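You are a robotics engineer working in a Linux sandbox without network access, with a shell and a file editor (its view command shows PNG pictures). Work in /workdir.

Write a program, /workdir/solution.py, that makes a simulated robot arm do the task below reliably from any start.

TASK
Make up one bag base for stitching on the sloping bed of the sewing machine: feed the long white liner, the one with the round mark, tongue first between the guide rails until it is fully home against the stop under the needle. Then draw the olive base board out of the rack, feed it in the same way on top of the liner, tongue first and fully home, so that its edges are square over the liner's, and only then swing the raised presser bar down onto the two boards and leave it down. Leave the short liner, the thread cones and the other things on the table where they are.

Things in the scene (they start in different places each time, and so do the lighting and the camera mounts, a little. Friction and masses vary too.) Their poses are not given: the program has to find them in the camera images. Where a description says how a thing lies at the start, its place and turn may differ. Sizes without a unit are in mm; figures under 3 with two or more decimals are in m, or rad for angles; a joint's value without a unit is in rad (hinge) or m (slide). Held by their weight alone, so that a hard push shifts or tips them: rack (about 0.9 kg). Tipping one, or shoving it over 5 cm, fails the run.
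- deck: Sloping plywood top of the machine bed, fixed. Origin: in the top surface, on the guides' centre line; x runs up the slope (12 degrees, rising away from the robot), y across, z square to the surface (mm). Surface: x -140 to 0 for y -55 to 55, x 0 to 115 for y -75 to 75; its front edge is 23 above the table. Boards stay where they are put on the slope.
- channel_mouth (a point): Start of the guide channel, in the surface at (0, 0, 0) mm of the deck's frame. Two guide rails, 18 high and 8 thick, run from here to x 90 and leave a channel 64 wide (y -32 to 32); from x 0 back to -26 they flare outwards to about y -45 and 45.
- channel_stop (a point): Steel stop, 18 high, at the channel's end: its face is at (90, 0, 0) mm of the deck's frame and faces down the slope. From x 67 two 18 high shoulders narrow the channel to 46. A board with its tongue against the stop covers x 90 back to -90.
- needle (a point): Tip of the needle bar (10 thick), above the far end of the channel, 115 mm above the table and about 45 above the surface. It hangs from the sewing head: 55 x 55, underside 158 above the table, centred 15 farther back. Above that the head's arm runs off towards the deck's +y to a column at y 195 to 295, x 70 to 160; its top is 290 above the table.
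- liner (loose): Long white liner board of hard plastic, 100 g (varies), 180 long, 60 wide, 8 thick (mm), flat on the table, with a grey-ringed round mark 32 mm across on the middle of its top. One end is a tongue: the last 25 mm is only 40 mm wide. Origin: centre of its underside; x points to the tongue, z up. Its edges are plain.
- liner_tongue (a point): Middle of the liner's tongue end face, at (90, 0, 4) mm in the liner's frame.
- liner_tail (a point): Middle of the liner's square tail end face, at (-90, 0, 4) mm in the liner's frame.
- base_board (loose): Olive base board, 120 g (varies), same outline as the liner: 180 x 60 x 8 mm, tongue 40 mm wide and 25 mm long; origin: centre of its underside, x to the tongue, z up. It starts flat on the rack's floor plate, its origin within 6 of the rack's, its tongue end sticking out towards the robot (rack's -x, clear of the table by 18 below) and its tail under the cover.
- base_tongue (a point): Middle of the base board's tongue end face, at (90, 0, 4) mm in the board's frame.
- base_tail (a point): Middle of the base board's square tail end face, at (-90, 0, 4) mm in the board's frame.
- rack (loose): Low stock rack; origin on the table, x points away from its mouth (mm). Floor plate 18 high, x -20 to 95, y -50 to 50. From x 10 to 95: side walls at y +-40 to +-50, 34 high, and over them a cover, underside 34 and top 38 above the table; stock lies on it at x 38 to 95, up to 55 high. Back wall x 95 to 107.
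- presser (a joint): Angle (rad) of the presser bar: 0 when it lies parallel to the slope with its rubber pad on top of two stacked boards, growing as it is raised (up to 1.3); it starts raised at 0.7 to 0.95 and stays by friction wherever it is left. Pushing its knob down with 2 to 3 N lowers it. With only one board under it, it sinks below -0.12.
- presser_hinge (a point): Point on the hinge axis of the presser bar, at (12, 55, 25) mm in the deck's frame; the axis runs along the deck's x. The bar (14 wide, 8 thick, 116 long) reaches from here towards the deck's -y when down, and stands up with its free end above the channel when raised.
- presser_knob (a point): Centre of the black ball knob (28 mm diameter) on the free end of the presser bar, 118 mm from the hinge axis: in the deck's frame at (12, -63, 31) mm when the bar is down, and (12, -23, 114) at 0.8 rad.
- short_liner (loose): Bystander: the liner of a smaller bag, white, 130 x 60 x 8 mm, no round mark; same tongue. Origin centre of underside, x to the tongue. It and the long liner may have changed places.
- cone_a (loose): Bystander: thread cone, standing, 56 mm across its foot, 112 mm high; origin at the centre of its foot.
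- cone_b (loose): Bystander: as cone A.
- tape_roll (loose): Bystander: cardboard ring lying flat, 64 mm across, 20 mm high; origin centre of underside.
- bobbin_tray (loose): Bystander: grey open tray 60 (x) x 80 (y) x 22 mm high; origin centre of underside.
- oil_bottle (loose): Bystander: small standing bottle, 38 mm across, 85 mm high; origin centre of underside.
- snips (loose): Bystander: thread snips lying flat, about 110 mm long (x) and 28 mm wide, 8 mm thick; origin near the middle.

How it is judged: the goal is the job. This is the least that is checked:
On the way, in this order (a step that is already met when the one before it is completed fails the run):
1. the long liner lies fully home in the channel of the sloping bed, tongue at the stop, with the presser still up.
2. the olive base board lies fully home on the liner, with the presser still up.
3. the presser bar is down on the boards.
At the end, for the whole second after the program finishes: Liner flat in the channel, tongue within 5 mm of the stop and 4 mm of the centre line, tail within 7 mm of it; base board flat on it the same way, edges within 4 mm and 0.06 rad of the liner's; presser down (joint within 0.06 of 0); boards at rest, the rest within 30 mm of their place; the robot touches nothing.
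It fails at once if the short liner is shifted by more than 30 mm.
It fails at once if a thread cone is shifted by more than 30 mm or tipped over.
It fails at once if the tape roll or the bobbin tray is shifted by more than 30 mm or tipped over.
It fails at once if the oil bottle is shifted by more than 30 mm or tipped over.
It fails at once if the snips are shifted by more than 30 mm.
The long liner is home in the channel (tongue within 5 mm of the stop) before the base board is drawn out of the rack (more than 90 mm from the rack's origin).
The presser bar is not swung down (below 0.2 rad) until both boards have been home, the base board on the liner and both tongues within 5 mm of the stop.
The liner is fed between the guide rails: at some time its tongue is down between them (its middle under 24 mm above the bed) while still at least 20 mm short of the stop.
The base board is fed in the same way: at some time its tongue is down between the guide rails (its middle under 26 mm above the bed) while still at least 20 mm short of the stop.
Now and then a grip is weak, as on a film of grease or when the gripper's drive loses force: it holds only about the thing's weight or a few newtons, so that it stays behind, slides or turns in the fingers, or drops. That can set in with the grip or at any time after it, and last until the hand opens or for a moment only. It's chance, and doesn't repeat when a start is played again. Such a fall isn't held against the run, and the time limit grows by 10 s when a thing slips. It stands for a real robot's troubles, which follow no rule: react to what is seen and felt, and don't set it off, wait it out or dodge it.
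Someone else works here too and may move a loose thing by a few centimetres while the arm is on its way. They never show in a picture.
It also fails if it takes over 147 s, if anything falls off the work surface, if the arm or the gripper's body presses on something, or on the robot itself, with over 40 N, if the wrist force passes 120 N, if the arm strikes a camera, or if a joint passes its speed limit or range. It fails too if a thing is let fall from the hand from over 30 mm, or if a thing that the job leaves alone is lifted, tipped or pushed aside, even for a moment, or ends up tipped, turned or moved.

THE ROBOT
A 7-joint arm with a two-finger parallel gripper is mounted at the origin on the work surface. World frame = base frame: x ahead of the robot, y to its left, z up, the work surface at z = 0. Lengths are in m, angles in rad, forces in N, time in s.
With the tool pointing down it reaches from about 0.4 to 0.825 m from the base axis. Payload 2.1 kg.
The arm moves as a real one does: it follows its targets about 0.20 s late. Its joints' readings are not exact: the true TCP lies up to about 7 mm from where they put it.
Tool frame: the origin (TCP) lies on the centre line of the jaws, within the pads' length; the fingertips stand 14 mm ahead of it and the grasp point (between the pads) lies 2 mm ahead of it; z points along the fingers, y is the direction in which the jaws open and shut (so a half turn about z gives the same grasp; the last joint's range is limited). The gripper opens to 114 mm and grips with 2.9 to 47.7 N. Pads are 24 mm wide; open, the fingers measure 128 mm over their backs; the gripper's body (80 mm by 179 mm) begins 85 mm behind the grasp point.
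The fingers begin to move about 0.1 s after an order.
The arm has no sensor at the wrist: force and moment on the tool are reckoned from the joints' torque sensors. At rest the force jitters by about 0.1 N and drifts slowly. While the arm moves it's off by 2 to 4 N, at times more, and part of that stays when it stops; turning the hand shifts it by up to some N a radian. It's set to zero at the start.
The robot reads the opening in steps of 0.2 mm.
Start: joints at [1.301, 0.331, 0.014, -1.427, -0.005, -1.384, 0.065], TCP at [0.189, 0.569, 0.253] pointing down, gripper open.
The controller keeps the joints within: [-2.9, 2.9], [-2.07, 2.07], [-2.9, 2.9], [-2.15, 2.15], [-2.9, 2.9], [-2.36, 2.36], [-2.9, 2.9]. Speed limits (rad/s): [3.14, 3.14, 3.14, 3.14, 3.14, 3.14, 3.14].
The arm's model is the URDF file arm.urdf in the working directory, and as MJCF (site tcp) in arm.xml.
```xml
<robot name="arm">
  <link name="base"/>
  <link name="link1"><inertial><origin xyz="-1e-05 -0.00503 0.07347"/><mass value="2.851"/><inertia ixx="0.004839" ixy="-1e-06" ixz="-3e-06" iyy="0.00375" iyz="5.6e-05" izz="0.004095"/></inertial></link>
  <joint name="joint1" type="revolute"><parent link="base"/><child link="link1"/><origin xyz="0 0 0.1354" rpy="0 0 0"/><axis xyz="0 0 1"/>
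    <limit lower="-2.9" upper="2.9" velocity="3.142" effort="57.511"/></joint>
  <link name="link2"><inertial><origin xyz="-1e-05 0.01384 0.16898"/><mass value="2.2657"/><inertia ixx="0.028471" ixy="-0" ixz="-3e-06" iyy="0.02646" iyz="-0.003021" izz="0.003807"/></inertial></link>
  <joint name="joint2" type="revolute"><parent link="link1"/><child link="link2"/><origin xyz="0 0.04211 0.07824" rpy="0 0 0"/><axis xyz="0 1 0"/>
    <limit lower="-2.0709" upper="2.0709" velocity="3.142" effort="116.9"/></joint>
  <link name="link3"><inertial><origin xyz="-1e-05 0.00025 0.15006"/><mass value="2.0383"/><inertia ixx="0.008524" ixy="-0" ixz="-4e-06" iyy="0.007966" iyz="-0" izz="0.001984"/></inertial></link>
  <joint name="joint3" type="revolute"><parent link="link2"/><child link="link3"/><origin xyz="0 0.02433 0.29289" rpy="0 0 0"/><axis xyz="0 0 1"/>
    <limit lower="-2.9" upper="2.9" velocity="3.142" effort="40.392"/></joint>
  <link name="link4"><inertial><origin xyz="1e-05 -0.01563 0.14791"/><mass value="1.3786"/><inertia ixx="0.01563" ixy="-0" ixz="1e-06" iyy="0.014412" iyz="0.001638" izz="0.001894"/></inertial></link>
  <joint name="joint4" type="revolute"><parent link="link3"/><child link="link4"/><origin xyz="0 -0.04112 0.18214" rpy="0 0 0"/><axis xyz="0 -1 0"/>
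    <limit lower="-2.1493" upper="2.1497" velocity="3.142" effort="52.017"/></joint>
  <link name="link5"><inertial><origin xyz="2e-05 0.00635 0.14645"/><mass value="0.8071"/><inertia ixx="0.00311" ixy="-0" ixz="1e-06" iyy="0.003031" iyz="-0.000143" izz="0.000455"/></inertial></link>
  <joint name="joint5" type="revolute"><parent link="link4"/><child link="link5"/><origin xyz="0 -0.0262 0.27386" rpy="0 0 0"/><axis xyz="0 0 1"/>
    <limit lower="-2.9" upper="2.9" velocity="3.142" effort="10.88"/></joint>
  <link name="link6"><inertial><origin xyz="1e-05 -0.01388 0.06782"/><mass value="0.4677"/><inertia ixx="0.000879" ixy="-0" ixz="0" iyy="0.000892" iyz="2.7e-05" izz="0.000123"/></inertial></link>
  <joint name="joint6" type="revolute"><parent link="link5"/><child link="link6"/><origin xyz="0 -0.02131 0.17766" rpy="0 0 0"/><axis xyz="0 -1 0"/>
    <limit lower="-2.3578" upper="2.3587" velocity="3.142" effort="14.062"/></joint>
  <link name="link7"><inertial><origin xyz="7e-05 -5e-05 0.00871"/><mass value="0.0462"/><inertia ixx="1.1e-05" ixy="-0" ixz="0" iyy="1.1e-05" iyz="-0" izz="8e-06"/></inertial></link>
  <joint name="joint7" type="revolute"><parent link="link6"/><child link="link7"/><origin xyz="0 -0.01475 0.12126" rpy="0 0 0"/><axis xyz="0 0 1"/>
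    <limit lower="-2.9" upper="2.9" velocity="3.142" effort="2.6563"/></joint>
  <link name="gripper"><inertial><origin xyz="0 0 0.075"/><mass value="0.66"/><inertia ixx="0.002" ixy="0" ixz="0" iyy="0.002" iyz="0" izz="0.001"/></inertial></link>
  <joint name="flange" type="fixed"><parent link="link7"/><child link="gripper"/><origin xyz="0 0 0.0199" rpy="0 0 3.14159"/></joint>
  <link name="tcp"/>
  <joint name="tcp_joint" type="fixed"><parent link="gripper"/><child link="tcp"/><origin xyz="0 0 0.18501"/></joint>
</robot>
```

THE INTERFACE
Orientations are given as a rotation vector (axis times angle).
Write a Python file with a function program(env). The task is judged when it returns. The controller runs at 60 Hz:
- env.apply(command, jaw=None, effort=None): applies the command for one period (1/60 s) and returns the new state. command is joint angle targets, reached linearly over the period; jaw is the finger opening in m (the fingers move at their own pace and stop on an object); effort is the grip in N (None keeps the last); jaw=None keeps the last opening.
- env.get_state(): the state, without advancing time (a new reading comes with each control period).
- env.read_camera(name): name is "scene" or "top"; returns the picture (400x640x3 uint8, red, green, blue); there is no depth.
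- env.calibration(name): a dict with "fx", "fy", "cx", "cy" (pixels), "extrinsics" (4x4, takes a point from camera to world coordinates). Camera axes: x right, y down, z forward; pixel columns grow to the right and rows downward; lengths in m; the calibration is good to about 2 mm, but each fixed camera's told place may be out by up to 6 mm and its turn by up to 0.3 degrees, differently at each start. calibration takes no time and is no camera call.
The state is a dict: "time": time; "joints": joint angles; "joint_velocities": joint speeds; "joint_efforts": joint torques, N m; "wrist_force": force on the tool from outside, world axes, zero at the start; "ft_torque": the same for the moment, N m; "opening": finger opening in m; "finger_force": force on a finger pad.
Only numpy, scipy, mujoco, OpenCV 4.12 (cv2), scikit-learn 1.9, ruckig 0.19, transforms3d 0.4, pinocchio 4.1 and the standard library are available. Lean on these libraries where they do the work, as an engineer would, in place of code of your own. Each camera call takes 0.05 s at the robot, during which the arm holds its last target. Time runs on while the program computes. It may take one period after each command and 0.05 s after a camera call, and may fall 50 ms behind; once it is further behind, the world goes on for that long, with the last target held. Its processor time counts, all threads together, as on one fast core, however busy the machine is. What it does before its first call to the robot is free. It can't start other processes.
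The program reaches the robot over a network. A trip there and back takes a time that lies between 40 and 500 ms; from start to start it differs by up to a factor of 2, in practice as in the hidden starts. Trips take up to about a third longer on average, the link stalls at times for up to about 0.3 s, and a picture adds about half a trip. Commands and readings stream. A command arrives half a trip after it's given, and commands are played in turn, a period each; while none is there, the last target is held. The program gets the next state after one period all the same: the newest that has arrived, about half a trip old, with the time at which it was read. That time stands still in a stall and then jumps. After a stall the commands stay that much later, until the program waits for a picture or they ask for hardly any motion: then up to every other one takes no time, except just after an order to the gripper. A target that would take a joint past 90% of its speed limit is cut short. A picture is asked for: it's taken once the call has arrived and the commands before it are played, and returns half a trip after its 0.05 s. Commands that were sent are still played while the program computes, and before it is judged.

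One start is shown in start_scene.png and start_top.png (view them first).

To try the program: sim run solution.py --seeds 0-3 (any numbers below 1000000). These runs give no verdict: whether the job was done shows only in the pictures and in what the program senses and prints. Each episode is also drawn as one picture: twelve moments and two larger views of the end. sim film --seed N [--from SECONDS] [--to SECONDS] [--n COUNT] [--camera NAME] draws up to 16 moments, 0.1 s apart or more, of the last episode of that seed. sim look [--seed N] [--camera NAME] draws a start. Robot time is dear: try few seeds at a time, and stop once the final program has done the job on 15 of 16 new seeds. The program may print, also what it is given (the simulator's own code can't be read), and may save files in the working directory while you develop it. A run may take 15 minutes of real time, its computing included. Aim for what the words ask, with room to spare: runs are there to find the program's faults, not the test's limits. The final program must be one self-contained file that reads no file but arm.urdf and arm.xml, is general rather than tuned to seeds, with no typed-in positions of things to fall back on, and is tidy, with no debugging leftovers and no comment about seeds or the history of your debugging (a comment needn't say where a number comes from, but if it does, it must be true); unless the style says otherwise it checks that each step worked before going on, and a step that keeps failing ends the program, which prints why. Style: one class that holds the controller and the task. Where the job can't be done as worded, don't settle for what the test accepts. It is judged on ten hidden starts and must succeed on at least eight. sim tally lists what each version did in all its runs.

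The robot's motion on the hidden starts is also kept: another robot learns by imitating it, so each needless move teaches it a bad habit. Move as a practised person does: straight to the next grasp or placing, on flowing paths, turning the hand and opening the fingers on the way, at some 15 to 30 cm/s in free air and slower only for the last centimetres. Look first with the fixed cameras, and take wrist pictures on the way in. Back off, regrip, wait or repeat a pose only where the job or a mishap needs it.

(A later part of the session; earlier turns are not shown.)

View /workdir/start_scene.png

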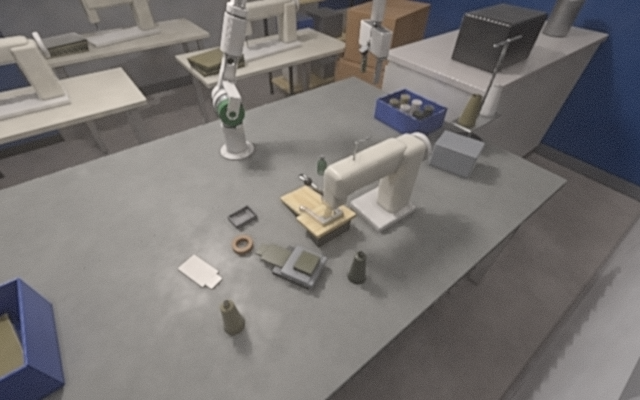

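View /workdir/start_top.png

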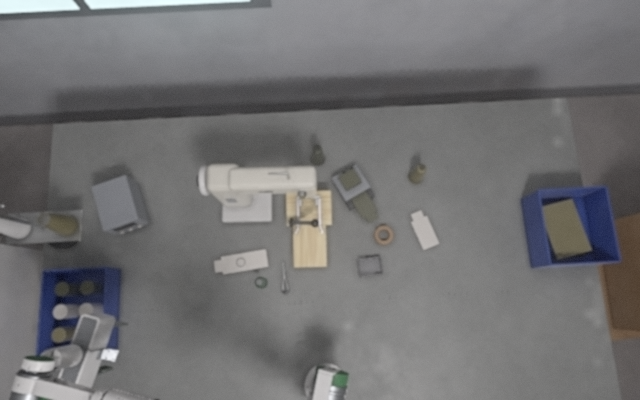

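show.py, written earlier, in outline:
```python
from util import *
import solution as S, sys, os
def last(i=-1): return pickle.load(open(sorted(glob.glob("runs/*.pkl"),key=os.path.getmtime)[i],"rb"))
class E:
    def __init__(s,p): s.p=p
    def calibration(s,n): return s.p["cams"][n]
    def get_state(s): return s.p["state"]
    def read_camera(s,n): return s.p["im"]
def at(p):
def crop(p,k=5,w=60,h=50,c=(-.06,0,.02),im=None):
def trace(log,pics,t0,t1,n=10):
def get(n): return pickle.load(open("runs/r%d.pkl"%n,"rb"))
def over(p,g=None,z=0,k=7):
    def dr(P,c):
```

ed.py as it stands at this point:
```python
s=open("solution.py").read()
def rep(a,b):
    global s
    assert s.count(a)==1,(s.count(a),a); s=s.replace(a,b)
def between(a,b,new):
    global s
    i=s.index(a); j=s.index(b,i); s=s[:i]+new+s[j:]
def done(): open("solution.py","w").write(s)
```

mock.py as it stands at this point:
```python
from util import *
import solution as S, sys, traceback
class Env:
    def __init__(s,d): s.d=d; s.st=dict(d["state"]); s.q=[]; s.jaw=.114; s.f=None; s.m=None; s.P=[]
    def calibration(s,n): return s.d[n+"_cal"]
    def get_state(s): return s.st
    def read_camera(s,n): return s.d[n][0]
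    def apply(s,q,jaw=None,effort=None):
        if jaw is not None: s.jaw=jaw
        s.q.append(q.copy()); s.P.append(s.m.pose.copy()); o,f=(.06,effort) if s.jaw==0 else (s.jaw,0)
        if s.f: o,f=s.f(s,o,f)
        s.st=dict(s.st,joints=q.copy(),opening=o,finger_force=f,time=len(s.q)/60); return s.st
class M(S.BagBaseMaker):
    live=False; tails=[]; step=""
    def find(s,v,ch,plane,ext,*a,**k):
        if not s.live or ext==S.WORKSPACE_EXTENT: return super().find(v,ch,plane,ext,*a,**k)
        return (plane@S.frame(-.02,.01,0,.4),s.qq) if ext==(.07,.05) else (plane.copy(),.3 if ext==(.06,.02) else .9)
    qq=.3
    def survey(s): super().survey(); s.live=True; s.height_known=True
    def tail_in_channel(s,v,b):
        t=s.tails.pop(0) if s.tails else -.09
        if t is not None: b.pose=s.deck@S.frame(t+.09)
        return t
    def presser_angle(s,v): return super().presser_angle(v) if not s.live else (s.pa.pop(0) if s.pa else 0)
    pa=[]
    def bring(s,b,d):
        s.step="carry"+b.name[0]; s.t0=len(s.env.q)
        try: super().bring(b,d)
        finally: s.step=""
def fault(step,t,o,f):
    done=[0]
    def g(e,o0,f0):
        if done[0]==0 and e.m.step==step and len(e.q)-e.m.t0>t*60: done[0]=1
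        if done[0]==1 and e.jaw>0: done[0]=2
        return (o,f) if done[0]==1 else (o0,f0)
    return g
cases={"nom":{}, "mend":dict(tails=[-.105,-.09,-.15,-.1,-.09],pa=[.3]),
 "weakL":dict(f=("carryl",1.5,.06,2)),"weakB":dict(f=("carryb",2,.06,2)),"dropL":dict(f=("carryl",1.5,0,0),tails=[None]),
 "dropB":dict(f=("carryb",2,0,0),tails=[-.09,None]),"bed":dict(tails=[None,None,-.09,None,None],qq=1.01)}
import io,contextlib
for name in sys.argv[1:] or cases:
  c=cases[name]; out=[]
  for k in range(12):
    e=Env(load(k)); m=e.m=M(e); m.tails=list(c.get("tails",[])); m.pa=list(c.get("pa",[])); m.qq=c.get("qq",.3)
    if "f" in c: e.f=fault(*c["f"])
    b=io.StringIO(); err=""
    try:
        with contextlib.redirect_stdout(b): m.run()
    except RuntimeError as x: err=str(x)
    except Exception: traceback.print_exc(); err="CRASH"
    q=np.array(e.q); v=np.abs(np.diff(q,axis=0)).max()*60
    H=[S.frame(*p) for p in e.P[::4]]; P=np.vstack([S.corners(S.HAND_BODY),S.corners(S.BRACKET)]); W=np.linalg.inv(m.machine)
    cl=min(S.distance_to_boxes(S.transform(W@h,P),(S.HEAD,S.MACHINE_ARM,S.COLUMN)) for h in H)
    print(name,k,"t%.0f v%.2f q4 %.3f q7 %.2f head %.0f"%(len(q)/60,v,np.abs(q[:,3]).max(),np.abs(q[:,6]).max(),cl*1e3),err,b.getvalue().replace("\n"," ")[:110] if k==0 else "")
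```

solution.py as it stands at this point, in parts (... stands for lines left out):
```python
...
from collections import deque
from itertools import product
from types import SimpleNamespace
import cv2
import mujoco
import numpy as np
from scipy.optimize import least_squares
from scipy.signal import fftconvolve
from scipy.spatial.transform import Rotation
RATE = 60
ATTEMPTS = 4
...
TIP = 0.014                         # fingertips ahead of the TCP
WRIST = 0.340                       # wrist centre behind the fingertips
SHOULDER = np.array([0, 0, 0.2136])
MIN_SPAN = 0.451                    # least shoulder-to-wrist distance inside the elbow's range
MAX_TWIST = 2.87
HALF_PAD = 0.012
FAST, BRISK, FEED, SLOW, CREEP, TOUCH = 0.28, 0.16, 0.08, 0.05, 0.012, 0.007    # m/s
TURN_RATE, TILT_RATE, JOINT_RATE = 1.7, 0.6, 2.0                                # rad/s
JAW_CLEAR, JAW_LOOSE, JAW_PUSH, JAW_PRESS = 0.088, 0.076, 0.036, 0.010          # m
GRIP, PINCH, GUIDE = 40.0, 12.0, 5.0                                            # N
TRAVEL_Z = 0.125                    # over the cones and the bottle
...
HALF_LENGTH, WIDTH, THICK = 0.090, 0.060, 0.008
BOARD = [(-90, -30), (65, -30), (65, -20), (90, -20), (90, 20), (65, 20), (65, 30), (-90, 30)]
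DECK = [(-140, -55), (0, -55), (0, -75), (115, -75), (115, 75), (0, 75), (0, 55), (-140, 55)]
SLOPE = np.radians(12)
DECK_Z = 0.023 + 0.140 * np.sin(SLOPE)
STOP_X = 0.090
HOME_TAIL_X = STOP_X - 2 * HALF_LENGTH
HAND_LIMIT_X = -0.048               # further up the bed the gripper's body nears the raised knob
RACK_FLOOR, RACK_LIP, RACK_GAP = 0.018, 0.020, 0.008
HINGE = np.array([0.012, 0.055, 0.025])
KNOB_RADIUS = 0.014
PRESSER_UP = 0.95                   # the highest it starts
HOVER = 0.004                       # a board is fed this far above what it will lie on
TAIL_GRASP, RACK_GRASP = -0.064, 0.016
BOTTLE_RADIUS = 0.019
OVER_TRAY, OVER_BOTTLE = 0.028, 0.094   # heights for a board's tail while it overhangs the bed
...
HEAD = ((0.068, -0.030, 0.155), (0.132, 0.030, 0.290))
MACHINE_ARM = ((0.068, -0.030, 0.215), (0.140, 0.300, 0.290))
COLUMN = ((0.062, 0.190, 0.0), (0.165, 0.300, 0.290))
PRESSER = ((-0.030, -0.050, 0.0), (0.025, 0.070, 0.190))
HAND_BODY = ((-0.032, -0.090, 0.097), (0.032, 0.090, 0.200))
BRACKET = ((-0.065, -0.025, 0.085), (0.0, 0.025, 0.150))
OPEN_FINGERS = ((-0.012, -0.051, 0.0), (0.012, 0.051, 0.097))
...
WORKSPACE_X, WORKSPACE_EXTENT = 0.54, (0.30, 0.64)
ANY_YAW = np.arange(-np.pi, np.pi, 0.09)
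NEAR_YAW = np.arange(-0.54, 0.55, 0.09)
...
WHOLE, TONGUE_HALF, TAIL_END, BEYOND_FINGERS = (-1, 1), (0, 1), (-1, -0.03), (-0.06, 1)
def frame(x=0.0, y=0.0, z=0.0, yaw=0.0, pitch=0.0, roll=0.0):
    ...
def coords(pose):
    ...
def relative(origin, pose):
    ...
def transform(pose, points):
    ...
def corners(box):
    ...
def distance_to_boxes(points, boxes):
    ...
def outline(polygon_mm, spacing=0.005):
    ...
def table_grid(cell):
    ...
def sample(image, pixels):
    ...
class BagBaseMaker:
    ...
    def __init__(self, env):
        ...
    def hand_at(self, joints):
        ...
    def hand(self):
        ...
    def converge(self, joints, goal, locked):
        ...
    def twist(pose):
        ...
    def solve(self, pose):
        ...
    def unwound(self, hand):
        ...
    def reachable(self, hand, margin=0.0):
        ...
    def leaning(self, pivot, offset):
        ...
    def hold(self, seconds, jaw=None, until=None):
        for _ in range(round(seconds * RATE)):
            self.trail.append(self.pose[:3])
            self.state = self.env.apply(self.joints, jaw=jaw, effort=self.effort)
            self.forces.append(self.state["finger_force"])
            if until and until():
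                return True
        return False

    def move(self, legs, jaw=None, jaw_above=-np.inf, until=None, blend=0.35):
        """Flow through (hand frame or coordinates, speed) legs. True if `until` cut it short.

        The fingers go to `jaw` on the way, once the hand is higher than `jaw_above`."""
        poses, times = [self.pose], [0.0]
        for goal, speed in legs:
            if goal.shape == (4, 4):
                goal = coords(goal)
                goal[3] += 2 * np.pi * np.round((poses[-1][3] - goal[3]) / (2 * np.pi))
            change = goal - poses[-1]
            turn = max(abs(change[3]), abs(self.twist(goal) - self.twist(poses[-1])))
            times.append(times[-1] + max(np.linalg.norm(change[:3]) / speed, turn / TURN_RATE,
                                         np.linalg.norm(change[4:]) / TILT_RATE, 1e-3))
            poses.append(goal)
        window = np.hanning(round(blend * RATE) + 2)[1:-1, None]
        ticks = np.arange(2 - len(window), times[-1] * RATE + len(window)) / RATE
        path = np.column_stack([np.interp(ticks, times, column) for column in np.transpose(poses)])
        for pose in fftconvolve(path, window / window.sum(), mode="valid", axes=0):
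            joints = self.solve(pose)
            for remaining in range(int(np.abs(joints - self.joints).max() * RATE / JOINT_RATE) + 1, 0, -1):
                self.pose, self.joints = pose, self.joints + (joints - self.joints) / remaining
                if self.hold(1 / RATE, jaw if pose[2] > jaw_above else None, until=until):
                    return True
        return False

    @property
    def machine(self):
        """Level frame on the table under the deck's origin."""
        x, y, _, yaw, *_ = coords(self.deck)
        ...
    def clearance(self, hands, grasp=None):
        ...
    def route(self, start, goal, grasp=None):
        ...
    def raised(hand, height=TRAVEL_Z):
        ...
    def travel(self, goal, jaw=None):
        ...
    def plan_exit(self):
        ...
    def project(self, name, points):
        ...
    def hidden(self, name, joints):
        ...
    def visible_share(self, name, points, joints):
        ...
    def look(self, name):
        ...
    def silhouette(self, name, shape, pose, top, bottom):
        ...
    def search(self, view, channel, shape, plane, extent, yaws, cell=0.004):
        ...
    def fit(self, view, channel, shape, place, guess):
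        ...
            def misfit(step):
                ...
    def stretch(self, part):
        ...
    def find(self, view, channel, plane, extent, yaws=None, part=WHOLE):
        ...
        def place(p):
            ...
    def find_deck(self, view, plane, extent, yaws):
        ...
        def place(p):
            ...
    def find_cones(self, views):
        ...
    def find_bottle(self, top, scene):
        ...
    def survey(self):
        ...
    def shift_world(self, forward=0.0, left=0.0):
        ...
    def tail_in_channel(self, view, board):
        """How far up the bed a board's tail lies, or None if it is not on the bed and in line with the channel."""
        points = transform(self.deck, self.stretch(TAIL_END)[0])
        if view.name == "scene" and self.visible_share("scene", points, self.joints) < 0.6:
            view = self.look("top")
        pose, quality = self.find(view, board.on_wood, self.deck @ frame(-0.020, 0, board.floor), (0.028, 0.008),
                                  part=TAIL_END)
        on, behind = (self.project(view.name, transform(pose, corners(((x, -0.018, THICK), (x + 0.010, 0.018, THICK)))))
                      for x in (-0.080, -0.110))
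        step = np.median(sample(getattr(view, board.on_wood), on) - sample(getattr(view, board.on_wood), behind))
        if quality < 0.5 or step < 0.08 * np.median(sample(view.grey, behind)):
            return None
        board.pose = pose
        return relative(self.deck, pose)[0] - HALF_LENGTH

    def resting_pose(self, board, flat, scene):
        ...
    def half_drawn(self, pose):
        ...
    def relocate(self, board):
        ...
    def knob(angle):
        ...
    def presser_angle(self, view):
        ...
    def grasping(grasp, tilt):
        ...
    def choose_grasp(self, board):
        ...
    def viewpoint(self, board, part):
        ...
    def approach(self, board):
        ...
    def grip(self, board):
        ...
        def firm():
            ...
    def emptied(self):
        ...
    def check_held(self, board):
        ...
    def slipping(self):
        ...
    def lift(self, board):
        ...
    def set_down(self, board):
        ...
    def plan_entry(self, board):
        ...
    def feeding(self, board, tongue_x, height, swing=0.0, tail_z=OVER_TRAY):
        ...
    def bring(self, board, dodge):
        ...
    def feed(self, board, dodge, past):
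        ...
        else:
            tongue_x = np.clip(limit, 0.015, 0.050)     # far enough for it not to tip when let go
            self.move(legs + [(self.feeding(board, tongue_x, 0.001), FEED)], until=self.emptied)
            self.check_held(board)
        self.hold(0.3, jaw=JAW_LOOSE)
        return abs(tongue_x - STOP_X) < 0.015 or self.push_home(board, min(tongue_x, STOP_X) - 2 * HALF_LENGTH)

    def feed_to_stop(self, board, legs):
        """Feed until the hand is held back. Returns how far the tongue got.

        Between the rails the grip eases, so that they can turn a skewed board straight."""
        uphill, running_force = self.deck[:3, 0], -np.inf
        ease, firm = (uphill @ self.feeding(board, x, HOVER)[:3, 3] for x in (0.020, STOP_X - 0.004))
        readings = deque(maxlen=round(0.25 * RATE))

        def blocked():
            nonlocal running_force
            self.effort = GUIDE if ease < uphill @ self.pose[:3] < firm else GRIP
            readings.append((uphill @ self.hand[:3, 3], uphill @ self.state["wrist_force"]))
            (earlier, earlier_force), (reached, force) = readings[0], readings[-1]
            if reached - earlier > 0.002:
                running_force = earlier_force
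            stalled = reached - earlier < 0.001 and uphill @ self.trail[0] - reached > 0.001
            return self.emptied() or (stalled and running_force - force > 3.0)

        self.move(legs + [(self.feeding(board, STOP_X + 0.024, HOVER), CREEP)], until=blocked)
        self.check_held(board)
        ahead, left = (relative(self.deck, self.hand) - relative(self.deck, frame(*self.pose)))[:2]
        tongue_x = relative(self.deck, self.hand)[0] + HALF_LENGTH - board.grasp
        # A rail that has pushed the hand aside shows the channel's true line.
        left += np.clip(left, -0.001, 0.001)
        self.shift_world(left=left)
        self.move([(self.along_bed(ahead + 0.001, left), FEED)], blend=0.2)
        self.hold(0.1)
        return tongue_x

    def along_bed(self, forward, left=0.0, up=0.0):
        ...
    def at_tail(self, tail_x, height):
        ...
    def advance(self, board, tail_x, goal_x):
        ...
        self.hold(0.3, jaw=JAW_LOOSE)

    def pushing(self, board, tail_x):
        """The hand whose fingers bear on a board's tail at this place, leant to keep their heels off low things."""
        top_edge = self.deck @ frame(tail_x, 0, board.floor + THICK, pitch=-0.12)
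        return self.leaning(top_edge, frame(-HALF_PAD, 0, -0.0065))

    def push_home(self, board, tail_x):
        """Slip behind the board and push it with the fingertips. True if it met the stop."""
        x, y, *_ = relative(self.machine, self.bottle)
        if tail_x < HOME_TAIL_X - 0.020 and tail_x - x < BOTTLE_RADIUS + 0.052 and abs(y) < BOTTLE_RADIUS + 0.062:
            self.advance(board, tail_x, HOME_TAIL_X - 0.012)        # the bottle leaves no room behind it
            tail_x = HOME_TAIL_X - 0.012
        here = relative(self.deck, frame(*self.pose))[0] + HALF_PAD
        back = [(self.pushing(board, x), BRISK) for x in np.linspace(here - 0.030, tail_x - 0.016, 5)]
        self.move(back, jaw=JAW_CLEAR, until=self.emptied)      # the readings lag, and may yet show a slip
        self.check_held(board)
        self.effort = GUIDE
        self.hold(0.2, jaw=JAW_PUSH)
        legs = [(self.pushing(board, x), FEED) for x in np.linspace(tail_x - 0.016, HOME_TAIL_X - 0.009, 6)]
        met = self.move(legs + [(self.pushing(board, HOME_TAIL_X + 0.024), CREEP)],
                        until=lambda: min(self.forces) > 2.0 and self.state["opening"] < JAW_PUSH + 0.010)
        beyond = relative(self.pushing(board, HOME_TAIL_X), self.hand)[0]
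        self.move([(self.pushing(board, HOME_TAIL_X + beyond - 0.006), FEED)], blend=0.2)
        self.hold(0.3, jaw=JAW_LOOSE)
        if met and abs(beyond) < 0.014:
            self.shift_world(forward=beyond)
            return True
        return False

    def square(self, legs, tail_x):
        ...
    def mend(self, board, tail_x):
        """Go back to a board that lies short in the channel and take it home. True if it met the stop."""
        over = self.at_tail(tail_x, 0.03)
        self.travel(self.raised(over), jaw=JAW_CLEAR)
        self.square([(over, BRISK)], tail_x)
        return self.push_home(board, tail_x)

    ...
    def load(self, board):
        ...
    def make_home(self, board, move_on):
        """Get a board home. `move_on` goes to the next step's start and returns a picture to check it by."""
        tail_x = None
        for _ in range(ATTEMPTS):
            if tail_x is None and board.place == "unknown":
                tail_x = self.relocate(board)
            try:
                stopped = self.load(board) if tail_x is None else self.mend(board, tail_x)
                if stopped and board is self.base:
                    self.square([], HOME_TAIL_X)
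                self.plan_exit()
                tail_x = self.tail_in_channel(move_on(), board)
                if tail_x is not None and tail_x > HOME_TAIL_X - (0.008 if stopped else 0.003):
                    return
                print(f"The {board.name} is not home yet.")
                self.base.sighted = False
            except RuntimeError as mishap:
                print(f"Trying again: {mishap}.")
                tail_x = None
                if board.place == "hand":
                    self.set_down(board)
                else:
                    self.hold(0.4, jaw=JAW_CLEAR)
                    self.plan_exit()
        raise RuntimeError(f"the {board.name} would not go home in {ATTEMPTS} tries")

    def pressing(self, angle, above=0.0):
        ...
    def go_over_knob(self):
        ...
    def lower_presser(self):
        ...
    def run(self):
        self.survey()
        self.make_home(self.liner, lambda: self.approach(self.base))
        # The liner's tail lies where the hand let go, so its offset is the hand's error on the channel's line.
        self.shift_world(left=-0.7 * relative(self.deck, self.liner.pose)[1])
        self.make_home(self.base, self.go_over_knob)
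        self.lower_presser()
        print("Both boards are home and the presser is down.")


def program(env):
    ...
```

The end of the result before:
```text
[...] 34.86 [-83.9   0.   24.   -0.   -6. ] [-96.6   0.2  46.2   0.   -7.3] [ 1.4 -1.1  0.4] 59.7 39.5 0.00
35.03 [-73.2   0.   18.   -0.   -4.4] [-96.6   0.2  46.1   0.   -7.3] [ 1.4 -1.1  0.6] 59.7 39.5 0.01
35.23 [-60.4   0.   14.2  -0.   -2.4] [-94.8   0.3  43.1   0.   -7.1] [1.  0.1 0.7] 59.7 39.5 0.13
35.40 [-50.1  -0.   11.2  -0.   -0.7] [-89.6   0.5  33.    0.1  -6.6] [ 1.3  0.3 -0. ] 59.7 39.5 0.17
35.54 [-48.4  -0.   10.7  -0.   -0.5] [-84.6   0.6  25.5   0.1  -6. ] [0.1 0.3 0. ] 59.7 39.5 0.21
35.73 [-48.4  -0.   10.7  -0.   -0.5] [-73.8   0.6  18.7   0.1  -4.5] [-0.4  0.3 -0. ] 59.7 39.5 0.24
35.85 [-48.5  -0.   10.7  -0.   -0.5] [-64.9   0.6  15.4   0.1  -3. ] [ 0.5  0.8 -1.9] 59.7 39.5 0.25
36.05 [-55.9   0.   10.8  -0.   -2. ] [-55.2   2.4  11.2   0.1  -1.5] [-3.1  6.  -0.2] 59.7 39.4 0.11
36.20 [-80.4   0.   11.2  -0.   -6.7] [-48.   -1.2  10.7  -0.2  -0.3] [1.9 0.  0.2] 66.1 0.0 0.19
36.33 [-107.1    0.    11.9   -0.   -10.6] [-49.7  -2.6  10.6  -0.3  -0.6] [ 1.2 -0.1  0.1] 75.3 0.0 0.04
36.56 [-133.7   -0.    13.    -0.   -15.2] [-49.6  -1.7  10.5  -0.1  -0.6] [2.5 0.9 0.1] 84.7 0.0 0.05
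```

```bash
cd /workdir && python - <<'E'
from show import *
log,pics=last(); trace(log,pics,36.5,41,8); print(); trace(log,pics,49,55,10)
grid([over(pics[i],None,.008) for i in (5,7,8)]+[over(pics[4],-.064),over(pics[6],.016),over(pics[-1],None,.008)])
E
```

View /workdir/pics/a.png

```text
36.56 [-133.7   -0.    13.    -0.   -15.2] [-49.6  -1.7  10.5  -0.1  -0.6] [2.5 0.9 0.1] 84.7 0.0 0.05
36.69 [-155.     0.    13.9   -0.   -19.1] [-55.5  -0.8  10.6  -0.1  -1.8] [ 2.8  0.5 -0. ] 87.7 0.0 0.30
36.81 [-174.6    0.    14.8   -0.   -22.8] [-67.7  -0.1  10.7   0.   -4.3] [ 3.2 -0.7 -0.4] 88.1 0.0 0.40
36.94 [-182.6   -0.    15.1   -0.   -24.3] [-85.7  -0.1  11.3   0.   -7.4] [3.6 0.5 0.1] 88.1 0.0 0.36
37.08 [-182.9   -0.    15.1   -0.   -24.4] [-104.9   -0.    12.6    0.   -10.6] [2.7 1.1 0.1] 88.1 0.0 0.35
37.21 [-182.9   -0.    15.1   -0.   -24.4] [-122.6    0.1   13.     0.   -13.6] [ 2.9 -1.  -0.5] 88.1 0.0 0.32
37.31 [-182.2    0.    15.1   -0.   -24.3] [-136.6    0.2   13.     0.   -16.1] [ 2.4  0.2 -0.3] 88.1 0.0 0.44
37.49 [-176.1    0.    14.8   -0.   -23.1] [-162.8    0.3   13.7    0.   -21. ] [ 2.4 -0.1 -1.9] 88.1 0.0 0.29
37.62 [-165.7    0.    14.4   -0.   -21.1] [-174.7    0.2   14.4    0.   -23.1] [ 1.8 -0.7 -0.4] 88.1 0.0 0.13
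37.75 [-155.     0.    13.9   -0.   -19.1] [-179.7    0.2   14.8    0.   -23.9] [ 2.4 -0.4 -0.8] 77.7 0.0 0.05
37.89 [-144.4    0.    13.4   -0.   -17.2] [-181.7    0.3   15.     0.1  -24.2] [ 3.3 -0.9 -0.4] 59.0 0.1 0.04
38.01 [-133.7    0.    13.    -0.   -15.2] [-182.1    0.3   15.     0.1  -24.2] [ 2.5 -1.  -0.2] 43.2 0.2 0.04
38.17 [-123.1   -0.    12.5   -0.   -13.3] [-176.1    0.5   13.8    0.1  -23.1] [-0.4 -0.4 -0.6] 36.2 0.3 0.15
38.20 [-114.3    0.    12.2   -0.   -11.8] [-173.9    0.4   13.7    0.   -22.7] [ 0.1 -0.3 -0.7] 36.2 0.3 0.16
38.33 [-110.9    0.    12.1   -0.   -11.2] [-164.1    0.1   13.6    0.   -20.8] [-1.7 -0.  -0.6] 36.0 0.4 0.19
38.54 [-109.3    0.    12.    -0.   -11. ] [-149.2   -0.    13.8   -0.   -18. ] [-1.1  0.8 -0.3] 36.0 0.2 0.21
38.63 [-107.7    0.    12.    -0.   -10.8] [-141.1   -0.1   13.4    0.   -16.5] [0.1 0.8 0.3] 36.0 0.3 0.20
38.83 [-106.1    0.    11.9   -0.   -10.6] [-126.6    0.6   12.7    0.   -13.9] [-2.6  1.8  2.3] 36.0 1.5 0.17
38.95 [-105.     0.    11.9   -0.   -10.4] [-124.5    0.9   12.4    0.1  -13.3] [-9.7  1.9  5.1] 36.0 5.0 0.05
39.08 [-110.9   -0.    12.1   -0.   -11.4] [-124.2    0.8   12.2    0.2  -13.1] [-13.1   1.5   7.7] 36.0 6.8 0.02
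39.23 [-121.5    0.    12.5    0.   -13.2] [-124.1    0.8   12.     0.2  -13. ] [-15.1   1.4   9.8] 36.0 8.0 0.01
39.36 [-130.     0.    12.8   -0.   -14.6] [-124.1    0.8   12.     0.2  -13. ] [-16.3   1.4  10.9] 36.0 8.8 0.00
39.48 [-130.7    0.    12.8   -0.   -14.7] [-123.9    0.8   11.9    0.3  -12.9] [-17.4   1.4  11.8] 36.0 9.4 0.01
39.60 [-130.7    0.    12.8   -0.   -14.7] [-123.9    0.8   11.9    0.3  -12.9] [-17.8   1.6  12.2] 36.0 9.7 0.00
39.76 [-130.7    0.    12.8   -0.   -14.7] [-124.1    0.8   12.1    0.2  -13. ] [-11.6   1.4   6.6] 36.0 6.3 0.03
39.89 [-129.9   -0.    15.9   -0.   -14.7] [-124.9    0.7   12.5    0.1  -13.3] [-2.   0.9  1. ] 36.0 1.3 0.06
40.02 [-125.4   -0.    31.4   -0.   -14.5] [-126.1   -0.3   13.    -0.   -13.7] [ 0.9 -0.4  0.1] 36.2 0.1 0.02
40.16 [-112.5   -0.4   56.8   -0.   -12.5] [-128.1   -0.3   12.9   -0.   -14.2] [ 1.5 -0.9 -1.1] 49.6 0.0 0.04
40.29 [-92.1  -1.3  87.1   0.   -8.6] [-129.4   -0.2   12.8   -0.   -14.4] [ 1.5 -0.8 -0.8] 67.3 0.0 0.02
40.34 [-70.9  -2.1 117.8  -0.   -4.4] [-129.7   -0.2   12.8   -0.   -14.5] [ 1.6 -0.7 -1.2] 72.8 0.0 0.01
40.46 [-47.   -2.9 143.2   0.   -1. ] [-130.2   -0.2   13.    -0.   -14.6] [ 1.7 -0.3 -1.1] 75.7 0.0 0.03
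40.64 [-14.1  -3.1 150.5  -0.   -0. ] [-129.2   -1.    20.7   -0.2  -14.8] [ 0.2 -0.4 -2.6] 76.0 0.0 0.24
40.81 [  8.6  -3.1 150.6   0.   -0. ] [-117.5   -0.7   45.3   -0.1  -13.3] [ 1.1 -0.1 -1.6] 68.7 0.0 0.38
40.92 [ 11.6  -3.1 150.6  -0.    0. ] [-102.7   -1.    69.    -0.1  -10.7] [ 2.   0.9 -2.2] 53.7 0.0 0.44

49.04 [-91.    0.    3.7  -0.   -7.9] [-82.7   2.7  61.    0.4  -9.3] [ 2.8 -0.8  1. ] 88.1 0.0 0.50
49.21 [-91.    0.    3.7  -0.   -7.9] [-88.5   1.9  38.6   0.3  -8. ] [2.1 0.2 0.6] 88.1 0.0 0.40
49.42 [-91.    0.    3.7  -0.   -7.9] [-89.8   1.9  18.    0.2  -7.6] [1.7 0.1 0.2] 88.1 0.0 0.19
49.57 [-91.    0.    3.7  -0.   -7.9] [-90.5   1.3   8.2   0.2  -7.9] [ 1.7 -0.6  1.5] 88.1 0.0 0.09
49.75 [-91.    0.    3.7  -0.   -7.9] [-90.8   0.3   4.5   0.   -7.9] [2.2 0.  1.4] 88.1 0.0 0.02
49.93 [-91.    0.    3.7  -0.   -7.9] [-91.1   0.2   3.9   0.3  -8. ] [1.8 0.4 1. ] 76.5 0.2 0.17
50.04 [-92.3   0.    4.1   0.   -8.1] [-91.4   1.7   3.8   0.3  -8. ] [1.3 1.1 0.1] 62.4 0.3 0.05
50.24 [-109.     0.     8.7    0.   -10.9] [-91.3   1.1   3.7   0.3  -8. ] [ 1.6 -0.1  0.8] 59.8 12.0 0.00
50.43 [-133.5   -0.    12.8    0.   -15.2] [-90.7   0.7   3.7  -0.3  -7.9] [ 1.  -0.4  0.6] 71.2 0.0 0.02
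50.61 [-142.4   -0.    13.3   -0.   -16.8] [-90.7   0.2   3.6  -0.3  -7.9] [1.8 0.2 0.2] 75.8 0.0 0.01
50.76 [-142.4   -0.    13.3   -0.   -16.8] [-92.2  -0.1   3.8  -0.3  -8.1] [ 2.1 -0.1 -0. ] 86.7 0.0 0.11
50.92 [-142.2   -0.    13.3   -0.   -16.8] [-104.3   -0.4    5.9   -0.2  -10.2] [2.9 0.  0.1] 87.9 0.0 0.35
51.09 [-135.6   -0.    13.    -0.   -15.5] [-125.2   -0.4   10.3   -0.2  -13.7] [ 0.8  0.5 -0.6] 88.1 0.0 0.30
51.24 [-122.6   -0.    12.5   -0.   -13.2] [-136.3   -0.2   12.4   -0.1  -15.7] [ 1.7  0.1 -1.2] 88.1 0.0 0.16
51.43 [-112.8   -0.    12.1    0.   -11.5] [-141.1   -0.2   13.2   -0.1  -16.5] [ 2.5  0.4 -0.5] 70.0 0.0 0.03
51.60 [-110.    -0.    12.    -0.   -11.1] [-141.7   -0.1   13.3   -0.   -16.7] [ 2.9  0.1 -0.4] 47.8 0.0 0.00
51.73 [-108.    -0.    12.    -0.   -10.8] [-138.4   -0.    12.3   -0.   -16.1] [ 1.1 -0.1  0.3] 36.9 0.0 0.14
51.92 [-106.    -0.    11.9   -0.   -10.6] [-127.8   -0.1   12.1    0.3  -14.2] [-1.1  0.3 -0.4] 36.0 0.2 0.09
52.04 [-104.    -0.    11.8   -0.   -10.3] [-119.3   -0.2   12.     0.2  -12.6] [0.2 0.1 1. ] 36.0 0.2 0.14
52.21 [-102.    -0.    11.8   -0.   -10. ] [-113.8   -0.2   11.9    0.1  -11.7] [-0.   0.  -0.1] 36.0 0.2 0.04
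52.41 [-100.    -0.    11.7   -0.    -9.7] [-110.9   -0.3   11.6    0.   -11.2] [-0.4 -0.4  0.6] 36.0 0.4 0.03
52.60 [-98.   -0.   11.7  -0.   -9.5] [-107.4   -0.2   11.7   -0.   -10.7] [ 0.   0.2 -1.4] 36.0 0.2 0.03
52.70 [-96.   -0.   11.6  -0.   -9.2] [-105.8   -0.2   11.8   -0.   -10.5] [-0.5  0.4 -1.4] 36.0 0.2 0.02
52.93 [-94.   -0.   11.5  -0.   -8.9] [-103.2   -0.1   11.9   -0.   -10.1] [-1.   0.3 -1.3] 36.0 0.6 0.01
53.10 [-92.   -0.   11.5  -0.   -8.6] [-103.    -0.1   11.7   -0.   -10.1] [-3.3  0.4  0.5] 36.0 1.9 0.01
53.27 [-92.    0.   11.5  -0.   -8.6] [-102.9   -0.1   11.6   -0.   -10.1] [-5.8  0.6  3. ] 36.0 3.4 0.00
53.40 [-103.6    0.    11.8   -0.   -10.1] [-102.8   -0.1   11.6   -0.   -10. ] [-7.1  0.7  4.5] 36.0 4.1 0.00
53.59 [-109.    -0.    12.    -0.   -10.8] [-102.8   -0.1   11.5   -0.1  -10. ] [-9.2  1.1  6.8] 36.0 5.3 0.00
53.77 [-109.    -0.    12.    -0.   -10.8] [-102.7   -0.2   11.5   -0.1  -10. ] [-11.    1.5   9.2] 36.0 6.4 0.00
53.92 [-109.    -0.    11.9   -0.   -10.8] [-102.7   -0.2   11.5   -0.1  -10. ] [-11.2   1.5   9.4] 36.0 6.4 0.01
54.09 [-105.3   -0.    11.1   -0.   -10.2] [-103.    -0.1   11.7   -0.   -10.1] [-4.4  0.3  1.3] 36.0 2.4 0.02
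54.27 [-93.4   0.    8.5  -0.   -8.2] [-103.2   -0.3   12.4   -0.   -10.2] [ 0.1 -0.3 -0.5] 44.4 0.1 0.02
54.44 [-80.4   0.    5.6  -0.   -6. ] [-105.8   -0.3   12.4   -0.   -10.4] [ 1.1 -0.8  0. ] 66.1 0.0 0.02
54.52 [-69.8   0.    3.2  -0.   -4.3] [-106.9   -0.3   12.3   -0.   -10.5] [ 1.6 -0.7  0.3] 74.1 0.0 0.01
54.73 [-68.    0.    2.8  -0.   -4. ] [-104.6   -0.2   11.4   -0.   -10.1] [ 1.3 -0.4 -0.3] 76.0 0.0 0.13
54.90 [-68.    0.    2.8  -0.   -4. ] [-94.4  -0.1   9.7  -0.   -8.3] [ 0.1  0.6 -0.6] 76.0 0.0 0.22
```

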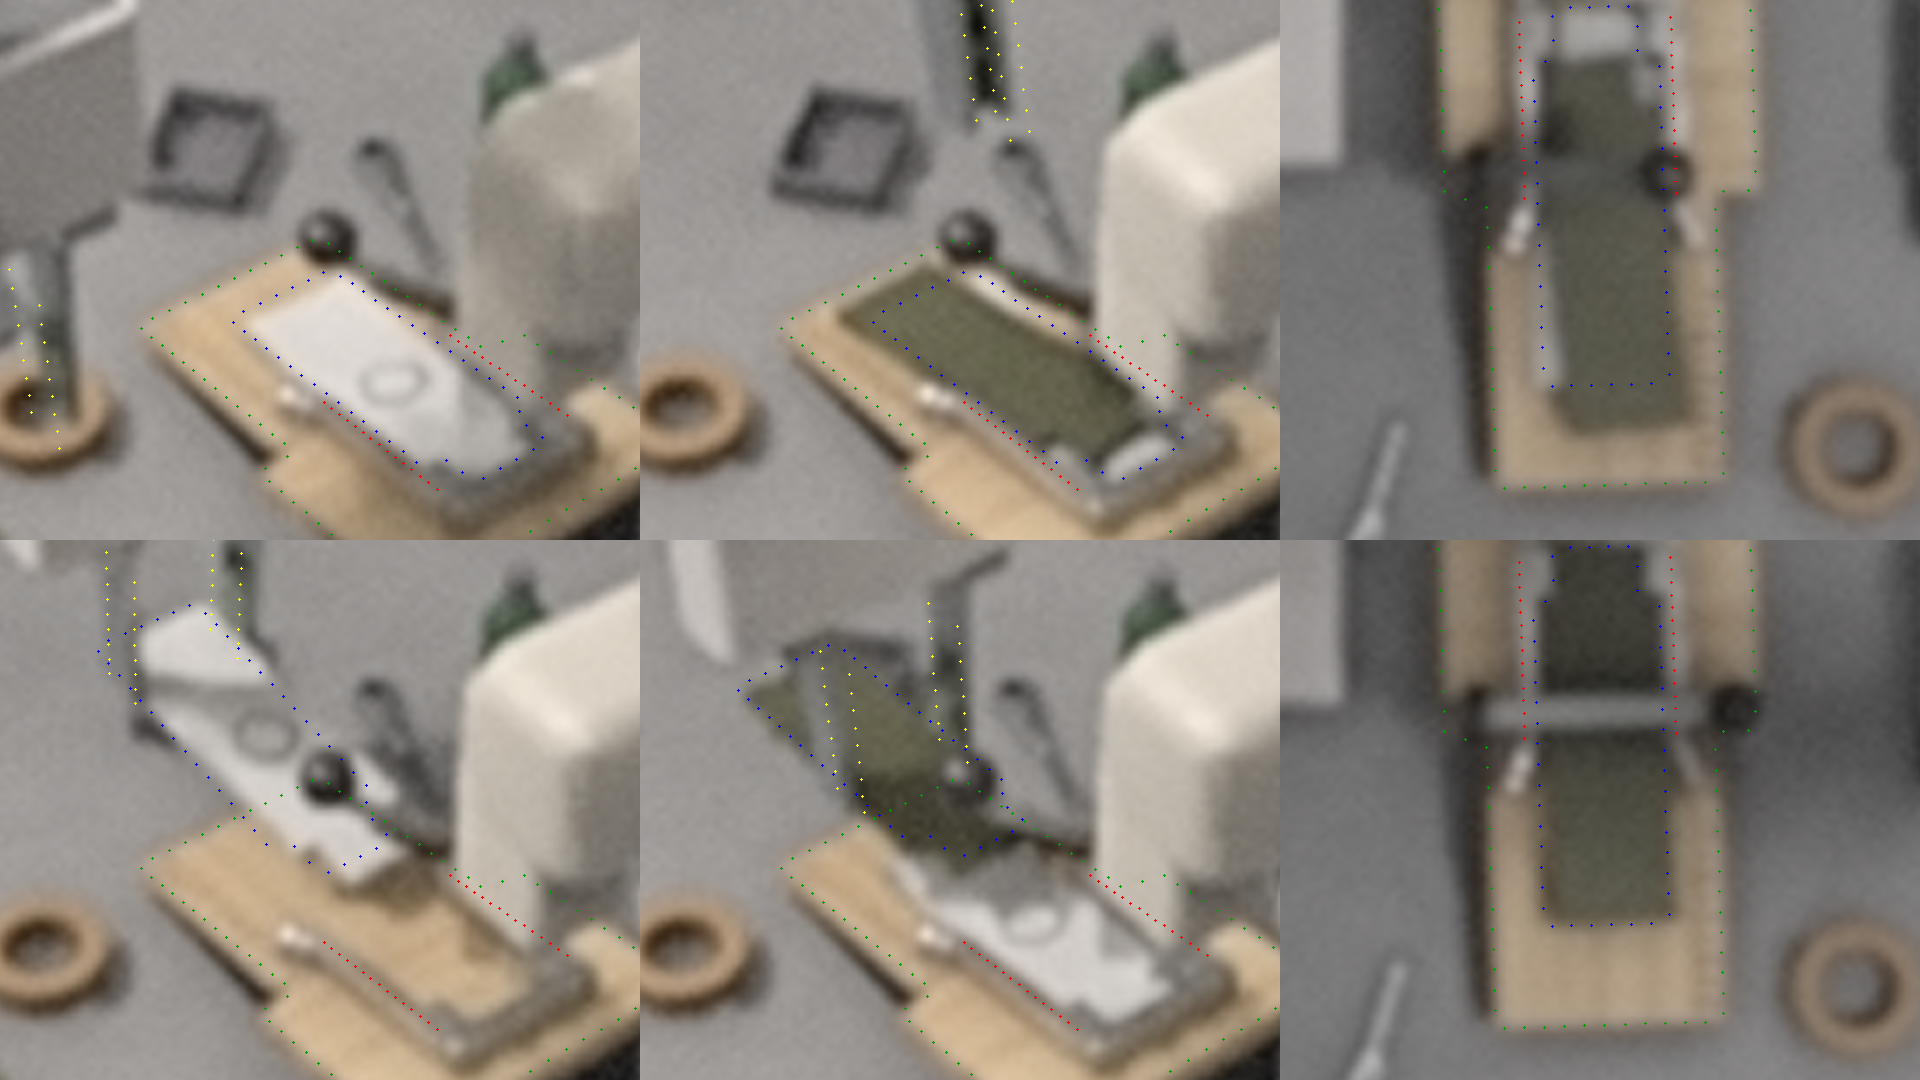

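```bash
cd /workdir && cat > e1.py <<'E'
from ed import *
between("    def feed_to_stop(","        self.move(legs + [(self.feeding(board, STOP_X + 0.024",'''    def stall_test(self):
        """A test, to be called every period, of whether something holds the hand back on its way up the bed."""
        uphill, running_force = self.deck[:3, 0], -np.inf
        readings = deque(maxlen=round(0.25 * RATE))

        def held_back():
            nonlocal running_force
            readings.append((uphill @ self.hand[:3, 3], uphill @ self.state["wrist_force"]))
            (earlier, earlier_force), (reached, force) = readings[0], readings[-1]
            if reached - earlier > 0.002:
                running_force = earlier_force
            return abs(reached - earlier) < 0.001 < uphill @ self.trail[0] - reached and running_force - force > 3.0

        return held_back

    def feed_to_stop(self, board, legs):
        """Feed until the hand is held back. Returns how far the tongue got.

        Between the rails the grip eases, so that they can turn a skewed board straight."""
        uphill, held_back = self.deck[:3, 0], self.stall_test()
        ease, firm = (uphill @ self.feeding(board, x, HOVER)[:3, 3] for x in (0.020, STOP_X - 0.004))

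        def blocked():
            self.effort = GUIDE if ease < uphill @ self.pose[:3] < firm else GRIP
            return held_back() or self.emptied()

''')
rep("def push_home(self, board, tail_x):","def push_home(self, board, tail_x, straightened=False):")
rep('''        met = self.move(legs + [(self.pushing(board, HOME_TAIL_X + 0.024), CREEP)],
                        until=lambda: min(self.forces) > 2.0 and self.state["opening"] < JAW_PUSH + 0.010)
''','''        held_back = self.stall_test()
        met = self.move(legs + [(self.pushing(board, HOME_TAIL_X + 0.024), CREEP)],
                        until=lambda: (held_back() or min(self.forces) > 2.0) and self.emptied())
''')
rep('''            return True
        return False

    def square''','''            return True
        if met and -0.035 < beyond < 0 and not straightened:
            print(f"The {board.name} has caught on a shoulder of the channel: straightening it.")
            self.square([], HOME_TAIL_X + beyond)
            return self.push_home(board, HOME_TAIL_X + beyond, straightened=True)
        return False

    def square''')
rep("return self.push_home(board, tail_x)","return self.push_home(board, tail_x, straightened=True)")
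rep("for x in (-0.080, -0.110))","for x in (-0.084, -0.106))")
rep('''        # The liner's tail lies where the hand let go, so its offset is the hand's error on the channel's line.
        self.shift_world(left=-0.7 * relative(self.deck, self.liner.pose)[1])''','''        # The liner's tail lies about where the hand let go, so its offset shows the hand's error on the channel's line.
        self.shift_world(left=np.clip(-0.7 * relative(self.deck, self.liner.pose)[1], -0.003, 0.003))''')
rep('''                if stopped and board is self.base:
                    self.square([], HOME_TAIL_X)
''','''                if stopped and board is self.base:
                    self.square([], HOME_TAIL_X)
''')
rep("if tail_x is not None and tail_x > HOME_TAIL_X - (0.008 if stopped else 0.003):","if stopped and tail_x is not None and tail_x > HOME_TAIL_X - 0.008:")
done()
E
python e1.py; sed -i 's/def push_home(s,b,t):/def push_home(s,b,t,**k):/; s/super().push_home(b,t)/super().push_home(b,t,**k)/' mkdev.sh
cat >> mock.py <<'E'
E
python - <<'E'
s=open("/workdir/mock.py").read()
s=s.replace("        if s.f: o,f=s.f(s,o,f)","        if s.jaw==S.JAW_PUSH and S.relative(s.m.deck,S.frame(*s.m.pose))[0]>(-.125 if s.m.jam else -.102):\n            f=3; s.n=getattr(s,'n',0)+1\n        elif getattr(s,'n',0): s.m.jam=False\n        if s.f: o,f=s.f(s,o,f)").replace("    pa=[]\n","    pa=[]; jam=False\n").replace('m.qq=c.get("qq",.3)','m.qq=c.get("qq",.3); m.jam=name=="jam"').replace('cases={"nom":{},','cases={"nom":{},"jam":{},')
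open("/workdir/mock.py","w").write(s)
E
awk 'length>120{print FILENAME": "FNR": "length}' solution.py; python mock.py nom jam mend | cut -c1-170 | grep -v "v1.[0-9]* q4 2.\(0\|1[0-4]\)[0-9]* q7 2.[0-9]* head [0-9][0-9]  $"; python - <<'E'
from show import *
for n,i,b in ((2290892,7,1),(2290892,9,1),(2272369,12,1),(2274637,10,1),(2271222,9,1),(2265989,7,1),(2270291,7,1),(2269202,6,1),(2260502,6,1),(2249680,7,1),(2272369,5,1),(2274637,5,1),(2273358,4,0),(2272369,4,0),(2269202,4,0),(2249680,4,0),(2271222,7,0)):
    p=get(n)[1][i]; m=at(p); m.presser=.85; v=m.look(p["name"]); B=(m.liner,m.base)[b]; t=m.tail_in_channel(v,B); o=None
    if t is not None:
        P=lambda x:m.project(v.name,S.transform(B.pose,S.corners(((x,-.018,.008),(x+.01,.018,.008))))); im=getattr(v,B.on_wood)
        o=np.median(S.sample(im,P(-.084))-S.sample(im,P(-.106)))/np.median(S.sample(v.grey,P(-.106)))
    print(n,i,b,t,o)
E
```

```text
nom 0 t35 v1.67 q4 2.137 q7 2.76 head 34  Both boards are home and the presser is down. 
jam 0 t38 v1.67 q4 2.139 q7 2.76 head 34  The liner has caught on a shoulder of the channel: straightening it. Both boards are home and the presser is d
mend 0 t67 v1.67 q4 2.139 q7 2.76 head 38  The liner is not home yet. The base board is not home yet. The base board is not home yet. The presser is not 
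mend 9 t68 v2.00 q4 2.133 q7 2.87 head 40  
2290892 7 1 None None
2290892 9 1 -0.0863179091934301 0.13411498
2272369 12 1 -0.08676456149578074 0.14550395
2274637 10 1 -0.08953420806918824 0.11753019
2271222 9 1 -0.08714174283099621 0.12685324
2265989 7 1 -0.08479755295343186 0.12660854
2270291 7 1 -0.08539337445517739 0.1444388
2269202 6 1 -0.08725790937042069 0.15619862
2260502 6 1 -0.08646774512797109 0.13226135
2249680 7 1 -0.09127418210144403 0.16048625
2272369 5 1 None None
2274637 5 1 None None
2273358 4 0 None None
2272369 4 0 -0.09074294730753421 0.17952533
2269202 4 0 -0.09201715372778499 0.1214541
2249680 4 0 None None
2271222 7 0 -0.0898963473794642 0.11538617
```

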